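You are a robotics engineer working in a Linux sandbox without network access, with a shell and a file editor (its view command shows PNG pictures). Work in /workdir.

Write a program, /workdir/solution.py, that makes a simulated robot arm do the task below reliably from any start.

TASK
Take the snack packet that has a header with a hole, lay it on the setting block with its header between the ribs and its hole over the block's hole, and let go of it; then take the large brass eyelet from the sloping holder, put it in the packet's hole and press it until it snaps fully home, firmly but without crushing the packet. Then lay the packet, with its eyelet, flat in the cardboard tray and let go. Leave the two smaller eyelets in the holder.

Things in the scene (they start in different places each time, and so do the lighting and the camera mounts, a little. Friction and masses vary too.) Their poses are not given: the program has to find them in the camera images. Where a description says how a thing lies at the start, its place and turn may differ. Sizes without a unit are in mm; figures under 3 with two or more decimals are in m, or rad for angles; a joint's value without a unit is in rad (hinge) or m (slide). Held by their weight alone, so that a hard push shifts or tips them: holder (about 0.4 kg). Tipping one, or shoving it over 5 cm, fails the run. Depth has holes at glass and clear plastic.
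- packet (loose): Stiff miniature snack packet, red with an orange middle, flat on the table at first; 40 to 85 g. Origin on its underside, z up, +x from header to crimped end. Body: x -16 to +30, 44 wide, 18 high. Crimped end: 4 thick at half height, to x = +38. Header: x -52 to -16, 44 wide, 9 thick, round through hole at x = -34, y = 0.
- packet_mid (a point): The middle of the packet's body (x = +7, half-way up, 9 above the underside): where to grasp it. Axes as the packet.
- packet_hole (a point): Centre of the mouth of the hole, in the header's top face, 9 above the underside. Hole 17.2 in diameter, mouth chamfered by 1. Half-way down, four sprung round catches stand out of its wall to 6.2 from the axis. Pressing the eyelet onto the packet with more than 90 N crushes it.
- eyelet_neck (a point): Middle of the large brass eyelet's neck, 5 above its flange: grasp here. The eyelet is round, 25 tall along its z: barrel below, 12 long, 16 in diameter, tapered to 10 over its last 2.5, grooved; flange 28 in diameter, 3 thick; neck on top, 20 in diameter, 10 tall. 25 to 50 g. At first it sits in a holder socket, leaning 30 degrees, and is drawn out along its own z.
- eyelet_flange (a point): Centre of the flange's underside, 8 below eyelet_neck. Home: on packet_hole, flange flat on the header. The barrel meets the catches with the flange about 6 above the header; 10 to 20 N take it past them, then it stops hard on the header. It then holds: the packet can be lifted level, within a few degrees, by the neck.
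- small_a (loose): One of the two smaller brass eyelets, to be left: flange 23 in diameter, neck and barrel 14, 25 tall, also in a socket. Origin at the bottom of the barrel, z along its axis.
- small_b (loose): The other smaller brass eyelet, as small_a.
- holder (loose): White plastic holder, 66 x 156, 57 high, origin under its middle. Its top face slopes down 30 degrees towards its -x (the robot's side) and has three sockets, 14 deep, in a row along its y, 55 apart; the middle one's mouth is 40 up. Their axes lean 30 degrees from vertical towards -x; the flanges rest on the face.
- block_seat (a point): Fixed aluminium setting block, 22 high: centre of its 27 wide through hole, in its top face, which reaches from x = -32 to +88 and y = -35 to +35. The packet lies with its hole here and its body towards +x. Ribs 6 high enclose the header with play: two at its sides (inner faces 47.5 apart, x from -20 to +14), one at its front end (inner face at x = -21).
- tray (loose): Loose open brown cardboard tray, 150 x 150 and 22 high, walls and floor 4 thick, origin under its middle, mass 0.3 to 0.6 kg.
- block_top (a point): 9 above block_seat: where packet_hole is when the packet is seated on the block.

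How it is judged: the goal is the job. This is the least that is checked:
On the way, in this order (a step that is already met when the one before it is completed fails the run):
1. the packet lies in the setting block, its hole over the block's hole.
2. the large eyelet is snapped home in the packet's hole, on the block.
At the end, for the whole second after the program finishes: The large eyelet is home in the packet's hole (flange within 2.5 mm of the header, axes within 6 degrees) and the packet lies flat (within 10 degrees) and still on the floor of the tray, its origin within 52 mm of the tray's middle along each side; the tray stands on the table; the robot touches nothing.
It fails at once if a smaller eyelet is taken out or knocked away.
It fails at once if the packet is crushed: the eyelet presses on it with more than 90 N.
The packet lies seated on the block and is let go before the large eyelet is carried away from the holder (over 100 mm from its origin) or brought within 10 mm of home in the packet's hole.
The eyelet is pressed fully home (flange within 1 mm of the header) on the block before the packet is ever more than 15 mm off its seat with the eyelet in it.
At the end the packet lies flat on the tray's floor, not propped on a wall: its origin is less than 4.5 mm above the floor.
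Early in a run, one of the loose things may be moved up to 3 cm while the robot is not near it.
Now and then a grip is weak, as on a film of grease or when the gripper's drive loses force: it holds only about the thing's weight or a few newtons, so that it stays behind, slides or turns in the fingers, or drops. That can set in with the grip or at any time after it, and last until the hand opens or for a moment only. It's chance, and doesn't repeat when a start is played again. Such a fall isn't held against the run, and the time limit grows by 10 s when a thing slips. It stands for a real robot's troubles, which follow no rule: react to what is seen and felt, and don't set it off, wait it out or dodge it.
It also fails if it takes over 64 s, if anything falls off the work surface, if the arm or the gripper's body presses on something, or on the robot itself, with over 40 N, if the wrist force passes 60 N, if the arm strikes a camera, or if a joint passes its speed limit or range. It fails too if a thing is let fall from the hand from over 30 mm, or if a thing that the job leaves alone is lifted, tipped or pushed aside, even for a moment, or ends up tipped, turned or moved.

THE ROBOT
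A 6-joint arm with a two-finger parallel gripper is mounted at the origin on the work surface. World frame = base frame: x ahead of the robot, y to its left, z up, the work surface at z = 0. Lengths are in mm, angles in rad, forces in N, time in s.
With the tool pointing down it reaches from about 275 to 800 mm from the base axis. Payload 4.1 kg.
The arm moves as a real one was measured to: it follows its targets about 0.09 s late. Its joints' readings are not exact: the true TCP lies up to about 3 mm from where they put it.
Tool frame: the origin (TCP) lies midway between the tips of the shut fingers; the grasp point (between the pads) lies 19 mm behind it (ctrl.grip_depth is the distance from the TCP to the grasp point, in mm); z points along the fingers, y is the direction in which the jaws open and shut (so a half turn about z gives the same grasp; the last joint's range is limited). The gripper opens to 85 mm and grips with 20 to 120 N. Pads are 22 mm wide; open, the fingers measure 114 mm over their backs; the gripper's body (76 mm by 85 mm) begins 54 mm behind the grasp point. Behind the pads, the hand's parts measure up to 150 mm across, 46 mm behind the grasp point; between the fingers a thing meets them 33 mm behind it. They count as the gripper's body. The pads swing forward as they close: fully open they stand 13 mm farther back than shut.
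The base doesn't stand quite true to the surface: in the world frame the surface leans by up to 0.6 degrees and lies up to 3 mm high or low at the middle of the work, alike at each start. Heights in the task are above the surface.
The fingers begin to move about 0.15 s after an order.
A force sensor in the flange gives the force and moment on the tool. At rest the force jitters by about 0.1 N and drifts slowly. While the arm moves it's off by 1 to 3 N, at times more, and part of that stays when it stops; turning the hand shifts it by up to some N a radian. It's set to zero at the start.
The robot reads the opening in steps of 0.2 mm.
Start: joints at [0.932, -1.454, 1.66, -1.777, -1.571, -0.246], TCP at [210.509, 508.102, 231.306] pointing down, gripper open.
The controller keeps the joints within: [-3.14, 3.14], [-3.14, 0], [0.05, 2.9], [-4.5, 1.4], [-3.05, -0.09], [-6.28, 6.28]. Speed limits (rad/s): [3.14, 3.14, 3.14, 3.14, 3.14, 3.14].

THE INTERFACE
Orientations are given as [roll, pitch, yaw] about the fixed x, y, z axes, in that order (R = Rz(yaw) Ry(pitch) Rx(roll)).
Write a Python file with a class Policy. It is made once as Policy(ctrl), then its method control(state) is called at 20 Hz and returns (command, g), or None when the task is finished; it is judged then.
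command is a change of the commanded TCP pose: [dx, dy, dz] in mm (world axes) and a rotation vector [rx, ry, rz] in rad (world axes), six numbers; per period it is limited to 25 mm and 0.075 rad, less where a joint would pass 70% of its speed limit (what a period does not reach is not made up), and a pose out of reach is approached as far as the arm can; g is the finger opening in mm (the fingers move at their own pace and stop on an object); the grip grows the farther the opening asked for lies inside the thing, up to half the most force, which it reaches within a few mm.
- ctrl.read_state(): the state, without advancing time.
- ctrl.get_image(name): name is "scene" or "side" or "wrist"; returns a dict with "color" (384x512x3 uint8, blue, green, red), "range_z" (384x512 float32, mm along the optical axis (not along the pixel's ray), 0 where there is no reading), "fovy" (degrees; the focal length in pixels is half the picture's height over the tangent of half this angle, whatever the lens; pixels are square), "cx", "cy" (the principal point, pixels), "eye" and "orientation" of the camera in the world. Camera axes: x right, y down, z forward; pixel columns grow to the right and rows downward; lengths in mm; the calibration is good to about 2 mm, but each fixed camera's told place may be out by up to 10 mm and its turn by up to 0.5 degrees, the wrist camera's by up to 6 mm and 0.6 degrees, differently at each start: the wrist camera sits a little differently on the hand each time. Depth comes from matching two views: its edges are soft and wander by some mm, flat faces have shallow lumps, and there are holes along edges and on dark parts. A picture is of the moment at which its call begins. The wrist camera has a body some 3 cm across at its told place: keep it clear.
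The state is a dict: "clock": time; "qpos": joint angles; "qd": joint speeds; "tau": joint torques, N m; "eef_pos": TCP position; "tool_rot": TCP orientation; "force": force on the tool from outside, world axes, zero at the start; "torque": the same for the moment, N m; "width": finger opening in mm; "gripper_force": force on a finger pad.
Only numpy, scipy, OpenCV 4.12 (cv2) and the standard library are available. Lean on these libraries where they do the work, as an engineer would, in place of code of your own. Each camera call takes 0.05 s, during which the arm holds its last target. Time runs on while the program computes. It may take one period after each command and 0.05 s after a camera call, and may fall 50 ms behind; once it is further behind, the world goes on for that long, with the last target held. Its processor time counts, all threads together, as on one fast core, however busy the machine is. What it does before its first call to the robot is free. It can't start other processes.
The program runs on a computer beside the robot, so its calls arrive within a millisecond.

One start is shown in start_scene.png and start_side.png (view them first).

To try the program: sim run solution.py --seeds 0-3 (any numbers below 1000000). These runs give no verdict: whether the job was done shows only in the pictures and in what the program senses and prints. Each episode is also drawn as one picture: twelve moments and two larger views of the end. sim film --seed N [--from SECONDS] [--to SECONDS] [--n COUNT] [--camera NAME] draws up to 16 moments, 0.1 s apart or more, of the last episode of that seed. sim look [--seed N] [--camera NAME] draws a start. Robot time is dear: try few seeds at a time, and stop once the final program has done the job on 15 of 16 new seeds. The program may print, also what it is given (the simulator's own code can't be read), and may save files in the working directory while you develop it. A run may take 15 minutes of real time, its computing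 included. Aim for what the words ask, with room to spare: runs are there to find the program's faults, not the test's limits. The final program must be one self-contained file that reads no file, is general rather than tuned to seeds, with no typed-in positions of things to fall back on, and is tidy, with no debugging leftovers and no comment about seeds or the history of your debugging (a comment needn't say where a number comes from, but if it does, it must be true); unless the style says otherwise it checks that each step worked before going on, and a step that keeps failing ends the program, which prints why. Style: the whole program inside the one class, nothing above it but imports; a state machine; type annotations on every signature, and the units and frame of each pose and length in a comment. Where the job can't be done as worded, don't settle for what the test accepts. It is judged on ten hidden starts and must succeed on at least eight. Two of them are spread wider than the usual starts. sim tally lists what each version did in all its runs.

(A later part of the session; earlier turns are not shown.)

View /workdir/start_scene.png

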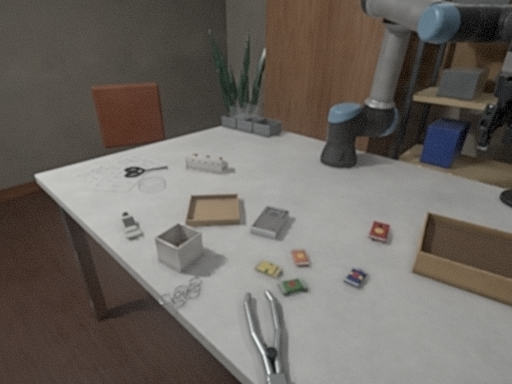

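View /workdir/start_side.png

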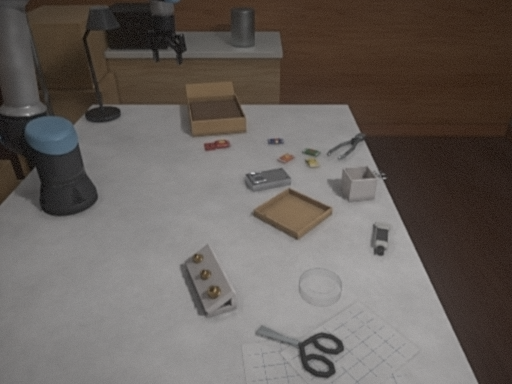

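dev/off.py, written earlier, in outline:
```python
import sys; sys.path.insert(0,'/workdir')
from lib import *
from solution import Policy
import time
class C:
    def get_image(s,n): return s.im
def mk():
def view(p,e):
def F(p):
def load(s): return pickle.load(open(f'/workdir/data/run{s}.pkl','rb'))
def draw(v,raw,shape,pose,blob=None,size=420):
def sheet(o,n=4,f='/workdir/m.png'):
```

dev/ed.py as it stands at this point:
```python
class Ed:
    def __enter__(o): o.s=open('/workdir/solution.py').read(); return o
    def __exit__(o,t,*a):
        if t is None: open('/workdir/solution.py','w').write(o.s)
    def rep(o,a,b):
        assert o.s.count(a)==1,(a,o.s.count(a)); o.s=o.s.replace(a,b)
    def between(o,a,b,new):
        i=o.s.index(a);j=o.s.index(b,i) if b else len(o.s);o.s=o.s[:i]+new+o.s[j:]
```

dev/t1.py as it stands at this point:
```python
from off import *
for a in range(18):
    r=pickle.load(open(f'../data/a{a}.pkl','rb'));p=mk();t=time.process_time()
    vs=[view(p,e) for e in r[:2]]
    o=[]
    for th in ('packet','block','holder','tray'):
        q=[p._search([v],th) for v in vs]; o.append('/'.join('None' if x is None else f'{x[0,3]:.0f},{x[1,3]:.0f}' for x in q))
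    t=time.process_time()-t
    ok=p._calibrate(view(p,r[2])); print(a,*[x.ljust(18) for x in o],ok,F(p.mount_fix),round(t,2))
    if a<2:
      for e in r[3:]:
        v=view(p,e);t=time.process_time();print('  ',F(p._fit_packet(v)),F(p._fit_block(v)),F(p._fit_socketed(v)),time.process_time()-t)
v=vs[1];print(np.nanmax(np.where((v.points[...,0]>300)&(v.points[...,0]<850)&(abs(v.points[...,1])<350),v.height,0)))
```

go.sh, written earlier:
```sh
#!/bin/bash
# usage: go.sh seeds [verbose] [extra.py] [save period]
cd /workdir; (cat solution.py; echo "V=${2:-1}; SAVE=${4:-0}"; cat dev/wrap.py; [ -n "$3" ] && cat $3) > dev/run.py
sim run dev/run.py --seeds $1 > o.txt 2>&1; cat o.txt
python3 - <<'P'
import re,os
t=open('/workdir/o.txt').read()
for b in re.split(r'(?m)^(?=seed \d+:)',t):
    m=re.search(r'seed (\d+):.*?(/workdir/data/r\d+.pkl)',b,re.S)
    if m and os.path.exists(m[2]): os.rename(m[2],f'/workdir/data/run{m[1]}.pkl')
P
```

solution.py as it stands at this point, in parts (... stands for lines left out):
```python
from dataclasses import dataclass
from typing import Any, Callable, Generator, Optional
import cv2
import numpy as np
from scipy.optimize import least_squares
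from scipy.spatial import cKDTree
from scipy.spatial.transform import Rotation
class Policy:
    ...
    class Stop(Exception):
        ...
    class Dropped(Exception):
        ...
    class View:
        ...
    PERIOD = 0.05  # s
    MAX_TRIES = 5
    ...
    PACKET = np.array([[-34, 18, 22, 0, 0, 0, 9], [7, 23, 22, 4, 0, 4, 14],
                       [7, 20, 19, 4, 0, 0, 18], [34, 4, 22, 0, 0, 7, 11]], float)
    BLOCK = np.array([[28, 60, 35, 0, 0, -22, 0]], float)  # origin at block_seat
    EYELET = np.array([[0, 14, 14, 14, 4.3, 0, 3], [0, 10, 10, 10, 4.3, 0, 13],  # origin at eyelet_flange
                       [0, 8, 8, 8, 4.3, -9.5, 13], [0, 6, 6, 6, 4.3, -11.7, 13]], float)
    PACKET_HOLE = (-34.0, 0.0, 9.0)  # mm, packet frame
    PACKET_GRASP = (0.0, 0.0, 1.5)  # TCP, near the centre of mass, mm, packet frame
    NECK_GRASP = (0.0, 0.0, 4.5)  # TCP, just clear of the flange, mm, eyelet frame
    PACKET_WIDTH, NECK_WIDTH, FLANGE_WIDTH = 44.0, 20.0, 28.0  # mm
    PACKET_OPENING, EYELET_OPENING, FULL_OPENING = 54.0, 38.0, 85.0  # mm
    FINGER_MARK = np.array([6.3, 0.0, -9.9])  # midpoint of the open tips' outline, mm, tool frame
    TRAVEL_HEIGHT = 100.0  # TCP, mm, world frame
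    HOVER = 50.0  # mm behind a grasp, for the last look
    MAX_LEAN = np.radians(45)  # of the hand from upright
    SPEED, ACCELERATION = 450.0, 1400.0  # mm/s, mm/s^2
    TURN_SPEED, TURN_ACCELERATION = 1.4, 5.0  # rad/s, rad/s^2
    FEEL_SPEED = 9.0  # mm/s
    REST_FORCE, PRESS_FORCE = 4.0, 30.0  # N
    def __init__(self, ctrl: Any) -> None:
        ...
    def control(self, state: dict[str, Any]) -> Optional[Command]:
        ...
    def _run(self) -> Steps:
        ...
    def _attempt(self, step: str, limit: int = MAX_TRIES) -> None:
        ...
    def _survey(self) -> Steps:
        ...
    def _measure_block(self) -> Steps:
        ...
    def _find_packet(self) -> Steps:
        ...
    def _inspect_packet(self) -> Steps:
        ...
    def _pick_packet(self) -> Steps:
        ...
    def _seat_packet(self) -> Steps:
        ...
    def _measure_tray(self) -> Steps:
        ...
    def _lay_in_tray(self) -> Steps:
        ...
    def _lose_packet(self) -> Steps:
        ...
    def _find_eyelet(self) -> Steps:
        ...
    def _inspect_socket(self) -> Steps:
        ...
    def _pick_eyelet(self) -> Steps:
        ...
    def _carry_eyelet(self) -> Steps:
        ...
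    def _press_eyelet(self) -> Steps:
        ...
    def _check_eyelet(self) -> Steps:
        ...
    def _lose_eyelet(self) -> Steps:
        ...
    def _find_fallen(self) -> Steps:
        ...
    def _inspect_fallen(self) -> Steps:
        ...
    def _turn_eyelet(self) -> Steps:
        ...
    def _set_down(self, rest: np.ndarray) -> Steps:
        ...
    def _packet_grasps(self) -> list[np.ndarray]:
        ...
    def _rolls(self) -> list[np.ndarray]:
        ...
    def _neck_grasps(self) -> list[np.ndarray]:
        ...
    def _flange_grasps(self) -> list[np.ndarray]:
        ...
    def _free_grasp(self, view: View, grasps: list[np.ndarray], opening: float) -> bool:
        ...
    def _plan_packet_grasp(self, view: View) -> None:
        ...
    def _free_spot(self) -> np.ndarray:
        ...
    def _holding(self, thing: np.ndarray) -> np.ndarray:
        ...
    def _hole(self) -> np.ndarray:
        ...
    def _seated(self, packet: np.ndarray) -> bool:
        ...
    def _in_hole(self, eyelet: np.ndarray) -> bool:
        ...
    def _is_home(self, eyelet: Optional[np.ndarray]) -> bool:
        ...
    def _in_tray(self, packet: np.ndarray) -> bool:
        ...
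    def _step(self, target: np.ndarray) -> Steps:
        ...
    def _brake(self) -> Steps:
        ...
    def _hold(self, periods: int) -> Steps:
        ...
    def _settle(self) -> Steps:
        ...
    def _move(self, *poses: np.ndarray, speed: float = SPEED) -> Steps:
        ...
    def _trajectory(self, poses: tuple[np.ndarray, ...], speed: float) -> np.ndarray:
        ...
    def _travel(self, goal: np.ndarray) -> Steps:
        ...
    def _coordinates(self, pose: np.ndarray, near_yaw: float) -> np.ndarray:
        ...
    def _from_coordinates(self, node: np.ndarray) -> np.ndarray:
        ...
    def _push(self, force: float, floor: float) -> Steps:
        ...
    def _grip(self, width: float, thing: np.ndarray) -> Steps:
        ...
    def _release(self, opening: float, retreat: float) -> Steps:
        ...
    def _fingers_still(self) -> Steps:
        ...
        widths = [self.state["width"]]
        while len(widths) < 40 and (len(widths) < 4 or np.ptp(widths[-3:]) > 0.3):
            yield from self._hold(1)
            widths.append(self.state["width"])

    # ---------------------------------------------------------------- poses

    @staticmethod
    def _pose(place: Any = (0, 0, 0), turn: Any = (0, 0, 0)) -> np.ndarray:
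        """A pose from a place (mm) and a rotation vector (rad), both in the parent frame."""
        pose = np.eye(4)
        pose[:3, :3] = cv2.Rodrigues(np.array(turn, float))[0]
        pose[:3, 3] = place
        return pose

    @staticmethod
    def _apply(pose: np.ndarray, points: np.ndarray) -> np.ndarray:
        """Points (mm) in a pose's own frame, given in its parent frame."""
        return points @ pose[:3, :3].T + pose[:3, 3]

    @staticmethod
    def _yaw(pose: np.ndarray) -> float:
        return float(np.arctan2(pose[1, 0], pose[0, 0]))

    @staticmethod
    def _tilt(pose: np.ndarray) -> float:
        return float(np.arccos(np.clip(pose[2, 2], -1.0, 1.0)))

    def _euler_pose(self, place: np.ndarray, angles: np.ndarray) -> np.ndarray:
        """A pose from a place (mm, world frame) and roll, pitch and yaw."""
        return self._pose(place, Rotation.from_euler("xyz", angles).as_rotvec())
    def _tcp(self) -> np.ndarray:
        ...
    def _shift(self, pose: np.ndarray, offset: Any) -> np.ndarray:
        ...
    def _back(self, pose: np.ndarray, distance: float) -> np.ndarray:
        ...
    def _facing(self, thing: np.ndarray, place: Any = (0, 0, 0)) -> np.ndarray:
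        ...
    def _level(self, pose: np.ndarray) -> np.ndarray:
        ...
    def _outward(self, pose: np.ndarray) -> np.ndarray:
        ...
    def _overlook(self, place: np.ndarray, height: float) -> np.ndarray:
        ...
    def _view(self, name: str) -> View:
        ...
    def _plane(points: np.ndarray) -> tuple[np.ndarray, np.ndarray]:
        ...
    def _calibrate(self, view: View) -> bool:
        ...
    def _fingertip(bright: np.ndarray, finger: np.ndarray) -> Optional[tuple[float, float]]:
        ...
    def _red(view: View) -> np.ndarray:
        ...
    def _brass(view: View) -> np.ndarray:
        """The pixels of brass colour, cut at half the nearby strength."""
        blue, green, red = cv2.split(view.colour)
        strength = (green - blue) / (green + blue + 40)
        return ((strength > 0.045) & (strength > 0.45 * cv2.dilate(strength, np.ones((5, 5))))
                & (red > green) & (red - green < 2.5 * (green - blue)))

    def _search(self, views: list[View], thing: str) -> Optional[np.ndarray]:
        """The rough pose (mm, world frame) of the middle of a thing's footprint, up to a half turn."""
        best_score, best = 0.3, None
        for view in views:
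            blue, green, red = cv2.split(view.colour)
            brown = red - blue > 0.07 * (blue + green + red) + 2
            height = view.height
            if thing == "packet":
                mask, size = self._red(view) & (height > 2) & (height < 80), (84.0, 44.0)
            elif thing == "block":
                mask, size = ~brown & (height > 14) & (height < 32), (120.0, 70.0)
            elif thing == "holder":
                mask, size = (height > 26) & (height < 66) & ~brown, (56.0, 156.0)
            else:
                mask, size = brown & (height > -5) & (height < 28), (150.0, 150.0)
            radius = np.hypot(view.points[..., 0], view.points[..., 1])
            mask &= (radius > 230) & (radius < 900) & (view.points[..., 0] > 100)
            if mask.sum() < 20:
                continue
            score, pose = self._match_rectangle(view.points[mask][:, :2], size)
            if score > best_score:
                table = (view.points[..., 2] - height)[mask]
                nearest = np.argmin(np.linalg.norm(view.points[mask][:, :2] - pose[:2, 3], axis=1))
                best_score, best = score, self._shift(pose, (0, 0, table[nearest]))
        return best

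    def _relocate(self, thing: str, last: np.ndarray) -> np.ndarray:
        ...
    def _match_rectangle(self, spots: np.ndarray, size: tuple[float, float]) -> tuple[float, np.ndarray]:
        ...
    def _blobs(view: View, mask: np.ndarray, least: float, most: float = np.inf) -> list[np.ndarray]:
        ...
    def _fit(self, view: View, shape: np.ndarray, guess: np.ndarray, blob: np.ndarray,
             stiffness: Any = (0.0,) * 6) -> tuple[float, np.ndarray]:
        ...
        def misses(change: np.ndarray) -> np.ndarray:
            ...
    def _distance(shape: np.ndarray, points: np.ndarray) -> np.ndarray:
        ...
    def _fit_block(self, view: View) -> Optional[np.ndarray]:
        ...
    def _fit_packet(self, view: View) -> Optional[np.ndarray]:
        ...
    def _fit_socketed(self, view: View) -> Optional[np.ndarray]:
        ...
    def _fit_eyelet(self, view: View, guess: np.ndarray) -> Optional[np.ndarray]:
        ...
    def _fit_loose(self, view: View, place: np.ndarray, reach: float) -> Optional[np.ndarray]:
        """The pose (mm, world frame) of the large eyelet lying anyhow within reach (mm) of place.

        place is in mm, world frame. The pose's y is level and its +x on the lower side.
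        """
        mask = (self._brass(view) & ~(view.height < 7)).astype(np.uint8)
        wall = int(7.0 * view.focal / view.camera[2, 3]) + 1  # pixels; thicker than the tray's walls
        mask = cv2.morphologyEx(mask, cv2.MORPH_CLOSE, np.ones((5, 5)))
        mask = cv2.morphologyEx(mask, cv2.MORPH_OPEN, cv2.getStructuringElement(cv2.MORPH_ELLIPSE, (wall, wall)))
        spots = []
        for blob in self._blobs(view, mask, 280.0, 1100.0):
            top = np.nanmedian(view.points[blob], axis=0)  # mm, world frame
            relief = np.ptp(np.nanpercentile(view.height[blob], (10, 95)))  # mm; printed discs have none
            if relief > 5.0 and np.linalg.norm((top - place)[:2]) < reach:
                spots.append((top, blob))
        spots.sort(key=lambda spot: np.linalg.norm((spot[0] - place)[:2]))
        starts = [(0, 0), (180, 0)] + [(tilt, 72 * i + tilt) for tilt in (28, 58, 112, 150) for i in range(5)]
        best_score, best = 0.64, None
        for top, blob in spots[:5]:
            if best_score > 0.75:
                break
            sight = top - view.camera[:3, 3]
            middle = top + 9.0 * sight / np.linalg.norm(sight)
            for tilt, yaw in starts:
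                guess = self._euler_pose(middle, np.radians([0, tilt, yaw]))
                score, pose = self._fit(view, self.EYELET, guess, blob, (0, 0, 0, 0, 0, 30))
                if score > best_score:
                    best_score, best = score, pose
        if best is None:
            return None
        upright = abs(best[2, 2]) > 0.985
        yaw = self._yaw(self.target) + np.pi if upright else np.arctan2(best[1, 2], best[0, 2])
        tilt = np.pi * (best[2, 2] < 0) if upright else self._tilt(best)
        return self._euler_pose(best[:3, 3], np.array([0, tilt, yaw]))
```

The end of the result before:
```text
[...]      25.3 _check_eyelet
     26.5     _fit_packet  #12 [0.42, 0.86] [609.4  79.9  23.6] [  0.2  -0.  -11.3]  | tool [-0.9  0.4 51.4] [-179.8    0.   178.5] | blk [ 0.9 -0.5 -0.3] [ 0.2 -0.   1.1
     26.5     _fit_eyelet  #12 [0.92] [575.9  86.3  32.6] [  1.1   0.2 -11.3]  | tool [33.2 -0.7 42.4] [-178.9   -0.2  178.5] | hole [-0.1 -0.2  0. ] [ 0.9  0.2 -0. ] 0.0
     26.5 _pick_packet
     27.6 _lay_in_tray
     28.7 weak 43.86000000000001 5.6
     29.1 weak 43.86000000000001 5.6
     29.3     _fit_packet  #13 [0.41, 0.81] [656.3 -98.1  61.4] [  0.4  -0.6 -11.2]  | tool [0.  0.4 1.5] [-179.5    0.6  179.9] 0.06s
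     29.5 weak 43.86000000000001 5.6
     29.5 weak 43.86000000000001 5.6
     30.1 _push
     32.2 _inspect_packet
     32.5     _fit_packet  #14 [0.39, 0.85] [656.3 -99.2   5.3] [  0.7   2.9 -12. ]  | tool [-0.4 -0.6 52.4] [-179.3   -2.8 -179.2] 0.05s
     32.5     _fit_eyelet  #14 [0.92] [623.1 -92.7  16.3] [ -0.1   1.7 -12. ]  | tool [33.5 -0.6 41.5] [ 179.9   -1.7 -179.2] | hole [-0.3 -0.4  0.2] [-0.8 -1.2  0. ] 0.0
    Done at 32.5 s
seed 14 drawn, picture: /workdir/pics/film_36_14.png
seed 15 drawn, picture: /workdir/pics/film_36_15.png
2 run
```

```bash
cd /workdir; cat > dev/pivot.py <<'E'

_P=Policy
class Policy(_P):
    def _pick_packet(s):
        g=s.grasp; a=np.radians(-30 if s.holder[0,3]*7.3%1<.5 else 22)
        s.grasp=s._shift(g@s._pose((0,0,-7),(0,a,0))@s._pose((0,0,7)),(0,0,3))
        r=yield from _P._pick_packet(s)
        s.in_hand=np.linalg.inv(g)@s.packet; s.say('pivot',np.degrees(a)); return r
    def _pick_eyelet(s):
        g=s.grasp; s.grasp=g@s._pose((2,0,-2),(0,np.radians(12),0))
        yield from s._move(s._back(s.grasp, 25.0), s.grasp, speed=120.0)
        s.eyelet_taken=True
        ok=yield from s._grip(20.,s.eyelet)
        if not ok:
            yield from s._release(38.,25.); return s._inspect_socket
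        s.in_hand=np.linalg.inv(g)@s.eyelet
        yield from s._move(s._shift(s.target,22*s.eyelet[:3,2]),speed=70.)
        return s._carry_eyelet
E
dev/go.sh 16-18 1 dev/pivot.py 20 | grep -v -e _search -e _socket | cut -c1-170
```

```text
seed 16: ran (38.03 s, 0.43 s of it while the program computed)
  peaks (forces smoothed over 0.04 s; joint_speed as a share of its limit): {'wrist_N': 28.52, 'joint_speed': 0.65}
  printed:
    /workdir/data/r2902663027.pkl
      0.0 _survey
      0.4 _measure_block
      2.9     _fit_block  #3 [0.92] [495.6 -41.2  23.5] [0.  0.  0.2]  | tool [ 55.2 -12.8  58.8] [180.    0.  179.8] 0.05s
      2.9 _find_packet
      4.0     _fit_packet  #4 [0.83, 0.5] [510.1 195.3   3.3] [  -1.     1.2 -116.8]  | tool [ 34.   23.7 141.7] [179.   -1.2 -63.2] 0.05s
      4.0 _inspect_packet
      6.2     _fit_packet  #5 [0.83, 0.47] [508.3 194.1   3. ] [   0.5    0.8 -117.4]  | tool [-1.8 -1.  51.7] [-179.5   -0.9 -179.4] 0.05s
      6.2 _pick_packet
      7.6 pivot 22.0
      7.6 _seat_packet
     10.3     _fit_packet  #6 [0.47, 0.83] [533.8 -41.1  75.8] [  0.  -22.7   0.2]  | tool [-4.2  0.   4.2] [-179.4   21.8 -179.8] | blk [ 6.8  0.  39.2] [  0.  -22.7   0
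     11.3     _fit_packet  #7 [0.46, 0.76] [529.7 -41.1  78.2] [-0.2  0.3  0.4]  | tool [-4.3 -0.   4.4] [-179.7   21.5  180. ] | blk [ 0.  -0.1 54.9] [-0.2  0.3  0.2] 0.
     12.0 _push
     14.3 _inspect_packet
     15.4     _fit_packet  #8 [0.47, 0.79] [530.4 -41.   22.8] [ 0.6  0.7 -0. ]  | tool [-0.9  0.1 52.2] [-179.4   -0.6 -179.8] | blk [ 0.8  0.2 -0.3] [ 0.6  0.7 -0.2] 0.
     15.4 _find_eyelet
     19.8 _carry_eyelet
     21.8     _fit_eyelet  #11 [0.72] [499.8 -41.1  53.8] [  0.3 -10.6  -0. ]  | tool [-3.3 -0.   6.8] [-179.7   10.6 -180. ] | hole [ 3.   0.2 21.7] [ -0.3 -11.2   0.1] 
     22.5 _press_eyelet
     22.5 _push
     25.7 _measure_tray
     27.0 _check_eyelet
     28.3     _fit_packet  #13 [0.43, 0.79] [531.4 -41.7  22.8] [ 0.6  0.4 -0.9]  | tool [-1.1 -0.7 51.4] [-179.4   -0.4 -179.1] | blk [ 1.8  0.1 -0.4] [ 0.6  0.4 -1.1] 0
     28.3     _fit_eyelet  #13 [0.89] [496.8 -41.7  32.1] [ 0.3  1.3 -0.9]  | tool [33.5 -0.7 42.2] [-179.7   -1.3 -179.1] | hole [-0.6 -0.4  0. ] [-0.3  0.8 -0. ] 0.02s
     28.3 _pick_packet
     29.7 pivot 22.0
     29.7 _lay_in_tray
     31.5     _fit_packet  #14 [0.48, 0.77] [730.5  66.3  60.3] [ -0.  -22.5  -0.9]  | tool [-3.9 -0.1  4.6] [-179.4   22.1 -179.8] 0.07s
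     32.5     _fit_packet  #15 [0.5, 0.78] [726.3  67.   63.2] [ 0.1 -0.2 -0.1]  | tool [-3.5  0.4  5. ] [-179.6   22.3  179.3] 0.06s
     33.3 _push
     35.5 _inspect_packet
     36.6     _fit_packet  #16 [0.43, 0.84] [727.9  66.4   7.3] [ 0.6  3.2 -1.7]  | tool [-1.2 -0.  52.6] [-179.4   -3.  -179.2] 0.05s
     36.6     _fit_eyelet  #16 [0.92] [693.8  66.9  18.3] [ 2.   4.2 -1.6]  | tool [32.9 -0.1 41.8] [-178.    -3.9 -179.3] | hole [-0.7 -0.5  0. ] [1.4 1.  0.1] 0.02s
    Done at 36.6 s
seed 17: ran (38.14 s, 0.44 s of it while the program computed)
  peaks (forces smoothed over 0.04 s; joint_speed as a share of its limit): {'wrist_N': 29.94, 'joint_speed': 0.69}
  printed:
    /workdir/data/r2902741319.pkl
      0.0 _survey
      0.4 _measure_block
      2.8     _fit_block  #3 [0.91] [ 421.1 -103.5   21.7] [0.  0.  0.7]  | tool [46.1 -1.7 76.2] [180.    0.  179.2] 0.04s
      2.8 _find_packet
      4.2     _fit_packet  #4 [0.56, 0.87] [445.4 281.7   2.5] [ 0.2 -0.2 45.9]  | tool [ 17.7  29.  142.4] [-179.8    0.2  134.1] 0.04s
      4.2 _inspect_packet
      5.5     _fit_packet  #5 [0.48, 0.9] [445.2 282.8   2.9] [ 0.6 -0.2 45.6]  | tool [-0.7  0.8 51.1] [-179.4    0.2 -179.7] 0.05s
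      5.5 _pick_packet
      7.0 pivot -29.999999999999996
      7.0 _seat_packet
      9.4     _fit_packet  #6 [0.34, 0.79] [ 449.  -102.9   75. ] [-0.4 31.1  0.9]  | tool [6.  0.1 3.1] [-179.6  -30.8  179.4] | blk [-1.3  0.1 70.9] [-0.4 31.1  0.2] 0.
     10.5     _fit_packet  #7 [0.32, 0.82] [ 455.  -103.    76.5] [-0.4  0.1  0.8]  | tool [6.1 0.2 3.2] [180.  -30.9 179.3] | blk [-0.2  0.  54.8] [-0.4  0.1  0.1] 0.06s
     11.3 _push
     13.5 _inspect_packet
     14.6     _fit_packet  #8 [0.47, 0.9] [ 455.  -102.6   21.3] [1.1 0.3 0. ]  | tool [ 0.1  0.3 51.8] [-178.9   -0.3 -179.3] | blk [-0.2  0.8 -0.2] [ 1.1  0.3 -0.7] 0.0
     14.6 _find_eyelet
     18.8 _carry_eyelet
     20.6     _fit_eyelet  #11 [0.69] [ 424.2 -102.7   52.3] [  0.1 -11.1   0. ]  | tool [-3.2  0.1  6.6] [-179.9   11.1 -180. ] | hole [ 3.   0.6 21.8] [ -1.  -11.4   0.
     21.4 _press_eyelet
     21.4 _push
     24.4 _measure_tray
     26.0 _check_eyelet
     27.5     _fit_packet  #13 [0.48, 0.86] [ 455.6 -103.8   21.3] [ 0.2  0.6 -1.3]  | tool [-0.8 -1.1 51.4] [-179.8   -0.6 -178.6] | blk [ 0.5  0.5 -0. ] [ 0.2  0.6 -2. 
     27.5     _fit_eyelet  #13 [0.91] [ 421.3 -103.2   30.6] [ 1.8  1.6 -1.3]  | tool [33.6 -0.5 42.1] [-178.2   -1.6 -178.7] | hole [-0.4 -0.2 -0. ] [1.6 1.  0. ] 0.02s
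     27.5 _pick_packet
     29.1 pivot -29.999999999999996
     29.1 _lay_in_tray
     31.3     _fit_packet  #14 [0.43, 0.81] [701.8 115.3  60.2] [ 0.4 30.9 -0.9]  | tool [5.9 0.1 3.1] [-179.3  -31.4  179.5] 0.06s
     32.4     _fit_packet  #15 [0.45, 0.8] [707.8 115.2  62. ] [ 0.   0.  -1.3]  | tool [5.9 0.1 3.1] [-179.3  -31.4  179.4] 0.05s
     33.1 _push
     35.0 _inspect_packet
     36.7     _fit_packet  #16 [0.42, 0.84] [708.2 115.3   6.6] [ 0.8  3.2 -1.4]  | tool [-0.2  0.2 52.1] [-179.2   -3.3 -179.9] 0.06s
     36.7     _fit_eyelet  #16 [0.92] [674.2 115.8  17.7] [ 1.1  3.9 -1.4]  | tool [33.8 -0.  41. ] [-178.9   -3.9 -179.9] | hole [-0.6 -0.2  0.2] [0.3 0.7 0. ] 0.02s
    Done at 36.7 s
seed 18: ran (43.8 s, 0.5 s of it while the program computed)
  peaks (forces smoothed over 0.04 s; joint_speed as a share of its limit): {'wrist_N': 27.22, 'joint_speed': 0.69}
  printed:
    /workdir/data/r2902929445.pkl
      0.0 _survey
      0.4 _measure_block
      2.7     _fit_block  #3 [0.9] [552.2  67.3  23.6] [  0.    0.  -10.4]  | tool [ 51.7 -11.   64.7] [-180.     0.  -177.2] 0.04s
      2.7 _find_packet
      3.9     _fit_packet  #4 [0.83, 0.51] [486.4 311.1   3.2] [ -0.3  -0.4 101.8]  | tool [ 27.7  13.2 141.8] [179.7   0.4  70.7] 0.05s
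      3.9 _inspect_packet
      6.0     _fit_packet  #5 [0.84, 0.51] [485.1 313.9   3. ] [ -0.3  -0.  101.9]  | tool [-3.   0.6 51.5] [179.7   0.1 179.9] 0.06s
      6.0 _pick_packet
      7.5 pivot -29.999999999999996
      7.5 _seat_packet
      7.8 _lose_packet
    The packet slipped at 7.8 s
      8.6 _find_packet
      9.6     _fit_packet  #6 [0.85, 0.56] [485.5 313.3   2.8] [  0.   -0.  101.5]  | tool [ 35.1   9.5 142.1] [-180.     0.  -179.6] 0.05s
      9.6 _inspect_packet
     10.6     _fit_packet  #7 [0.82, 0.47] [485.  313.8   2.9] [ -0.5   0.2 101.9]  | tool [-0.6  0.2 51.3] [179.5  -0.2 179.6] 0.05s
     10.6 _pick_packet
     12.1 pivot -29.999999999999996
     12.1 _seat_packet
     14.7     _fit_packet  #8 [0.38, 0.79] [579.7  62.5  76.8] [-0.2 30.8 -9.5]  | tool [6.  0.3 3.1] [179.2 -31.  179.5] | blk [-1.3 -0.2 70.7] [-0.2 30.8  0.8] 0.06s
     15.8     _fit_packet  #9 [0.36, 0.8] [585.5  61.5  78.8] [ -0.4  -0.4 -10. ]  | tool [5.9 0.5 2.7] [179.1 -30.5 179. ] | blk [-0.2  0.  54.9] [-0.4 -0.4  0.4] 0.06s
     16.5 _push
     18.6 _inspect_packet
     19.7     _fit_packet  #10 [0.47, 0.79] [585.5  61.   22.8] [  0.1   0.7 -11.1]  | tool [ 0.1 -0.2 52.1] [-179.9   -0.7 -179.3] | blk [-0.2  0.2 -0.3] [ 0.1  0.7 -0.7
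     19.7 _find_eyelet
     24.2 _carry_eyelet
     26.5     _fit_eyelet  #13 [0.74] [555.2  67.3  53.8] [  0.4 -11.5 -11.1]  | tool [-3.2  0.4  6.8] [-179.6   11.5 -180. ] | hole [ 2.8  0.4 21.6] [  0.4 -12.2  -0. ] 
     27.3 _press_eyelet
     27.3 _push
     31.3 _measure_tray
     32.4 _check_eyelet
     33.6     _fit_packet  #15 [0.43, 0.78] [587.7  63.3  22.8] [ 0.5  0.8 -9.5]  | tool [-1.9  2.8 51.4] [-179.5   -0.9  178.4] | blk [ 1.7  2.  -0.2] [0.5 0.8 0.8] 0.06
     33.6     _fit_eyelet  #15 [0.94] [553.7  68.7  32.3] [ 1.3  1.1 -9.5]  | tool [32.6  1.5 41.9] [-178.7   -1.1  178.4] | hole [-0.6 -0.3 -0. ] [0.8 0.2 0. ] 0.02s
     33.6 _pick_packet
     35.5 pivot -29.999999999999996
     35.5 _lay_in_tray
     37.2     _fit_packet  #16 [0.43, 0.79] [ 593.5 -111.4   58.6] [-0.3 30.6 -8.9]  | tool [6.1 0.3 3.3] [-179.7  -31.3  179.1] 0.05s
     38.4     _fit_packet  #17 [0.44, 0.84] [ 599.5 -112.7   60.4] [-0.   0.1 -9.5]  | tool [6.2 0.3 3.3] [-179.8  -31.4  179.1] 0.05s
     39.1 _push
     41.1 _inspect_packet
     42.4     _fit_packet  #18 [0.45, 0.81] [ 600.3 -113.     4.8] [  0.3   3.2 -10.1]  | tool [-0.7 -0.1 52.3] [-179.7   -3.2 -179.4] 0.06s
     42.4     _fit_eyelet  #18 [0.95] [ 566.8 -107.4   15.9] [ -0.2   4.1 -10.1]  | tool [33.3 -0.1 41.1] [ 179.8   -4.2 -179.4] | hole [-0.5 -0.3  0.2] [-0.5  0.9 -0. ] 
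    Done at 42.4 s
seed 16 drawn, picture: /workdir/pics/film_39_16.png
seed 17 drawn, picture: /workdir/pics/film_39_17.png
seed 18 drawn, picture: /workdir/pics/film_39_18.png
3 run
```

```bash
cd /workdir/dev; cat > margin.py <<'E'
from off import *
for a in range(18):
    r=pickle.load(open(f'../data/a{a}.pkl','rb'));p=mk();vs=[view(p,e) for e in r[:2]];m0=p._match_rectangle;line=[]
    for th,rad in (('packet',60),('block',80),('holder',100),('tray',115)):
        p._match_rectangle=m0;t=p._search(vs,th);res=[]
        def m(sp,size):
            s1,q=m0(sp[np.linalg.norm(sp-t[:2,3],axis=1)<rad],size) if (np.linalg.norm(sp-t[:2,3],axis=1)<rad).any() else (0,0)
            o=sp[np.linalg.norm(sp-t[:2,3],axis=1)>rad];s2=m0(o,size)[0] if len(o) else 0
            res.append((s1,s2));return m0(sp,size)
        p._match_rectangle=m;p._search(vs,th)
        line.append(th[:3]+' '+'/'.join(f'{x[0]:.2f}' for x in res)+' vs '+'/'.join(f'{x[1]:.2f}' for x in res))
    print(a,' | '.join(line))
for s in (10,11,12,14,15):
    r=load(s);p=mk();p.white=r['white'];f0=p._fit
    for i in sorted({f[0] for f in r['fit'] if f[1][0,0]==0})[:2]:
        v=view(p,r['img'][i]);p.target=p._tcp();out=[]
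        for b in p._blobs(v,p._brass(v)&~(v.height<25),250,1100):
            sc=[]
            def f(*a):
                x=f0(*a);sc.append(x[0]);return x
            p._fit=f;p._fit_loose(v,np.nanmedian(v.points[b],axis=0),10);out.append(round(max(sc+[0]),2))
        print(s,i,out)
E
OMP_NUM_THREADS=1 python3 margin.py
```

```text
0 pac 0.69/0.71 vs 0.25/0.18 | blo 0.87/0.92 vs 0.34/0.39 | hol 0.76/0.79 vs 0.48/0.34 | tra 0.91/0.85 vs 0.20/0.16
1 pac 0.67/0.71 vs 0.18/0.06 | blo 0.90/0.89 vs 0.33/0.31 | hol 0.61/0.71 vs 0.50/0.39 | tra 0.57/0.81 vs 0.21/0.16
2 pac 0.66/0.66 vs 0.16/0.08 | blo 0.82/0.89 vs 0.29/0.34 | hol 0.67/0.77 vs 0.27/0.45 | tra 0.95/0.79 vs 0.19/0.20
3 pac 0.63/0.72 vs 0.28/0.20 | blo 0.97/0.82 vs 0.34/0.29 | hol 0.50/0.70 vs 0.33/0.42 | tra 0.89/0.87 vs 0.19/0.19
4 pac 0.65/0.67 vs 0.03/0.00 | blo 0.82/0.89 vs 0.33/0.33 | hol 0.62/0.85 vs 0.57/0.35 | tra 0.87/0.85 vs 0.12/0.19
5 pac 0.72/0.64 vs 0.22/0.19 | blo 0.82/0.84 vs 0.38/0.35 | hol 0.50/0.74 vs 0.39/0.32 | tra 0.81/0.86 vs 0.18/0.16
6 pac 0.67/0.67 vs 0.15/0.07 | blo 0.86/0.89 vs 0.32/0.29 | hol 0.51/0.78 vs 0.53/0.35 | tra 0.84/0.94 vs 0.18/0.20
7 pac 0.68/0.70 vs 0.07/0.21 | blo 0.87/0.85 vs 0.33/0.33 | hol 0.56/0.73 vs 0.42/0.38 | tra 0.94/0.91 vs 0.21/0.24
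8 pac 0.72/0.58 vs 0.18/0.13 | blo 0.86/0.81 vs 0.32/0.31 | hol 0.66/0.79 vs 0.53/0.40 | tra 0.91/0.92 vs 0.17/0.18
9 pac 0.68/0.66 vs 0.28/0.14 | blo 0.87/0.86 vs 0.31/0.35 | hol 0.45/0.78 vs 0.38/0.61 | tra 0.90/0.91 vs 0.25/0.18
10 pac 0.65/0.70 vs 0.20/0.04 | blo 0.89/0.76 vs 0.33/0.35 | hol 0.60/0.84 vs 0.56/0.35 | tra 0.87/0.90 vs 0.24/0.20
11 pac 0.66/0.76 vs 0.20/0.07 | blo 0.90/0.79 vs 0.38/0.31 | hol 0.66/0.85 vs 0.36/0.34 | tra 0.94/0.88 vs 0.15/0.19
12 pac 0.62/0.68 vs 0.29/0.24 | blo 0.88/0.85 vs 0.40/0.33 | hol 0.65/0.77 vs 0.39/0.37 | tra 0.94/0.84 vs 0.20/0.23
13 pac 0.65/0.65 vs 0.15/0.12 | blo 0.81/0.94 vs 0.32/0.40 | hol 0.47/0.72 vs 0.39/0.40 | tra 0.89/0.87 vs 0.19/0.15
14 pac 0.64/0.66 vs 0.06/0.16 | blo 0.87/0.77 vs 0.39/0.34 | hol 0.64/0.72 vs 0.47/0.35 | tra 0.96/0.84 vs 0.23/0.29
15 pac 0.65/0.64 vs 0.20/0.13 | blo 0.84/0.84 vs 0.27/0.30 | hol 0.46/0.71 vs 0.29/0.38 | tra 0.58/0.78 vs 0.22/0.22
16 pac 0.67/0.62 vs 0.29/0.13 | blo 0.87/0.83 vs 0.30/0.33 | hol 0.65/0.75 vs 0.36/0.41 | tra 0.97/0.77 vs 0.18/0.21
17 pac 0.68/0.68 vs 0.23/0.02 | blo 0.83/0.95 vs 0.30/0.35 | hol 0.50/0.68 vs 0.41/0.48 | tra 0.86/0.77 vs 0.17/0.16
10 10 [0.89, 0.51, 0, 0.5]
10 11 [0.87, 0.63, 0.5, 0]
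11 10 [0.9, 0.52, 0.54]
11 11 [0.9, 0.51, 0.51]
12 10 [0.9, 0.52, 0.5]
12 11 [0.91, 0.49, 0.52]
14 8 [0.84, 0.53, 0.56]
14 9 [0.89, 0.53, 0.52]
15 8 [0.92, 0.54, 0.52]
15 9 [0.91, 0.52, 0]
```

```bash
cd /workdir/dev; python3 - <<'E'
from ed import Ed
with Ed() as e:
    e.rep("best_score, best = 0.64, None","best_score, best = 0.7, None")
    e.rep("if best_score > 0.75:\n                break\n            sight","if best_score > 0.78:\n                break\n            sight")
    e.rep("(height > 26) & (height < 66) & ~brown, (56.0, 156.0)","self._sloping(view) & (height > 20) & (height < 66), (54.0, 156.0)")
    e.rep('''    def _search(''','''    @staticmethod
    def _sloping(view: View) -> np.ndarray:
        """The pixels of faces that slope about as the holder's does, with small gaps bridged."""
        known = (view.depth > 0).astype(np.float32)
        points = cv2.blur(np.nan_to_num(view.points), (5, 5)) / (cv2.blur(known, (5, 5))[..., None] + 1e-6)
        normal = np.cross(cv2.Sobel(points, -1, 1, 0), cv2.Sobel(points, -1, 0, 1))
        slope = np.degrees(np.arctan2(np.hypot(normal[..., 0], normal[..., 1]), np.abs(normal[..., 2])))
        faces = cv2.morphologyEx((np.abs(slope - 30) < 12).astype(np.uint8), cv2.MORPH_OPEN, np.ones((3, 3)))
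        return cv2.morphologyEx(faces, cv2.MORPH_CLOSE, np.ones((9, 9))) > 0

    def _search(''')
E
OMP_NUM_THREADS=1 python3 margin.py | head -18 | cut -d'|' -f3;  OMP_NUM_THREADS=1 python3 t1.py | grep -v '^  ' | cut -c1-62
```

```text
 hol 0.31/0.73 vs 0.66/0.56 
 hol 0.79/0.01 vs 0.48/0.66 
 hol 0.47/0.75 vs 0.71/0.58 
 hol 0.09/0.78 vs 0.70/0.55 
 hol 0.69/0.00 vs 0.47/0.68 
 hol 0.17/0.78 vs 0.74/0.55 
 hol 0.71/0.07 vs 0.41/0.70 
 hol 0.14/0.80 vs 0.65/0.56 
 hol 0.07/0.79 vs 0.77/0.44 
 hol 0.74/0.02 vs 0.50/0.69 
 hol 0.76/0.00 vs 0.46/0.63 
 hol 0.14/0.75 vs 0.71/0.61 
 hol 0.17/0.82 vs 0.73/0.57 
 hol 0.17/0.80 vs 0.60/0.60 
 hol 0.19/0.78 vs 0.74/0.43 
 hol 0.75/0.00 vs 0.42/0.72 
 hol 0.70/0.00 vs 0.41/0.65 
 hol 0.69/0.00 vs 0.46/0.67 
0 457,303/459,298    436,-106/440,-110  442,540/503,-252   562
1 542,265/539,274    581,114/582,119    448,535/560,-295   640
2 425,227/453,208    515,-124/527,-127  440,544/538,-350   596
3 505,282/513,289    492,-88/495,-79    440,541/570,-298   645
4 472,244/468,237    494,-6/493,-7      432,580/501,-244   667
5 503,179/496,182    536,59/530,63      449,533/443,-225   622
6 510,263/520,273    489,-10/485,-6     450,541/494,-281   681
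7 448,371/452,353    494,-77/501,-82    439,537/453,-343   664
8 563,362/555,351    469,43/456,36      451,536/487,-334   585
9 373,345/376,333    473,-11/474,-5     438,541/333,-313   672
10 540,188/531,188    485,-67/482,-65    448,547/457,-203   64
11 425,289/434,292    462,-15/463,-7     438,537/512,-252   66
12 451,233/442,226    466,31/460,27      448,542/495,-233   66
13 461,286/461,287    484,-62/486,-63    435,560/473,-277   66
14 537,188/531,181    475,-102/468,-105  443,539/565,-341   65
15 465,201/488,192    596,81/598,86      443,539/481,-257   63
16 514,182/515,166    524,-36/525,-49    446,538/479,-333   71
17 445,276/433,263    461,-101/440,-110  455,541/513,-284   69
65.608925
```

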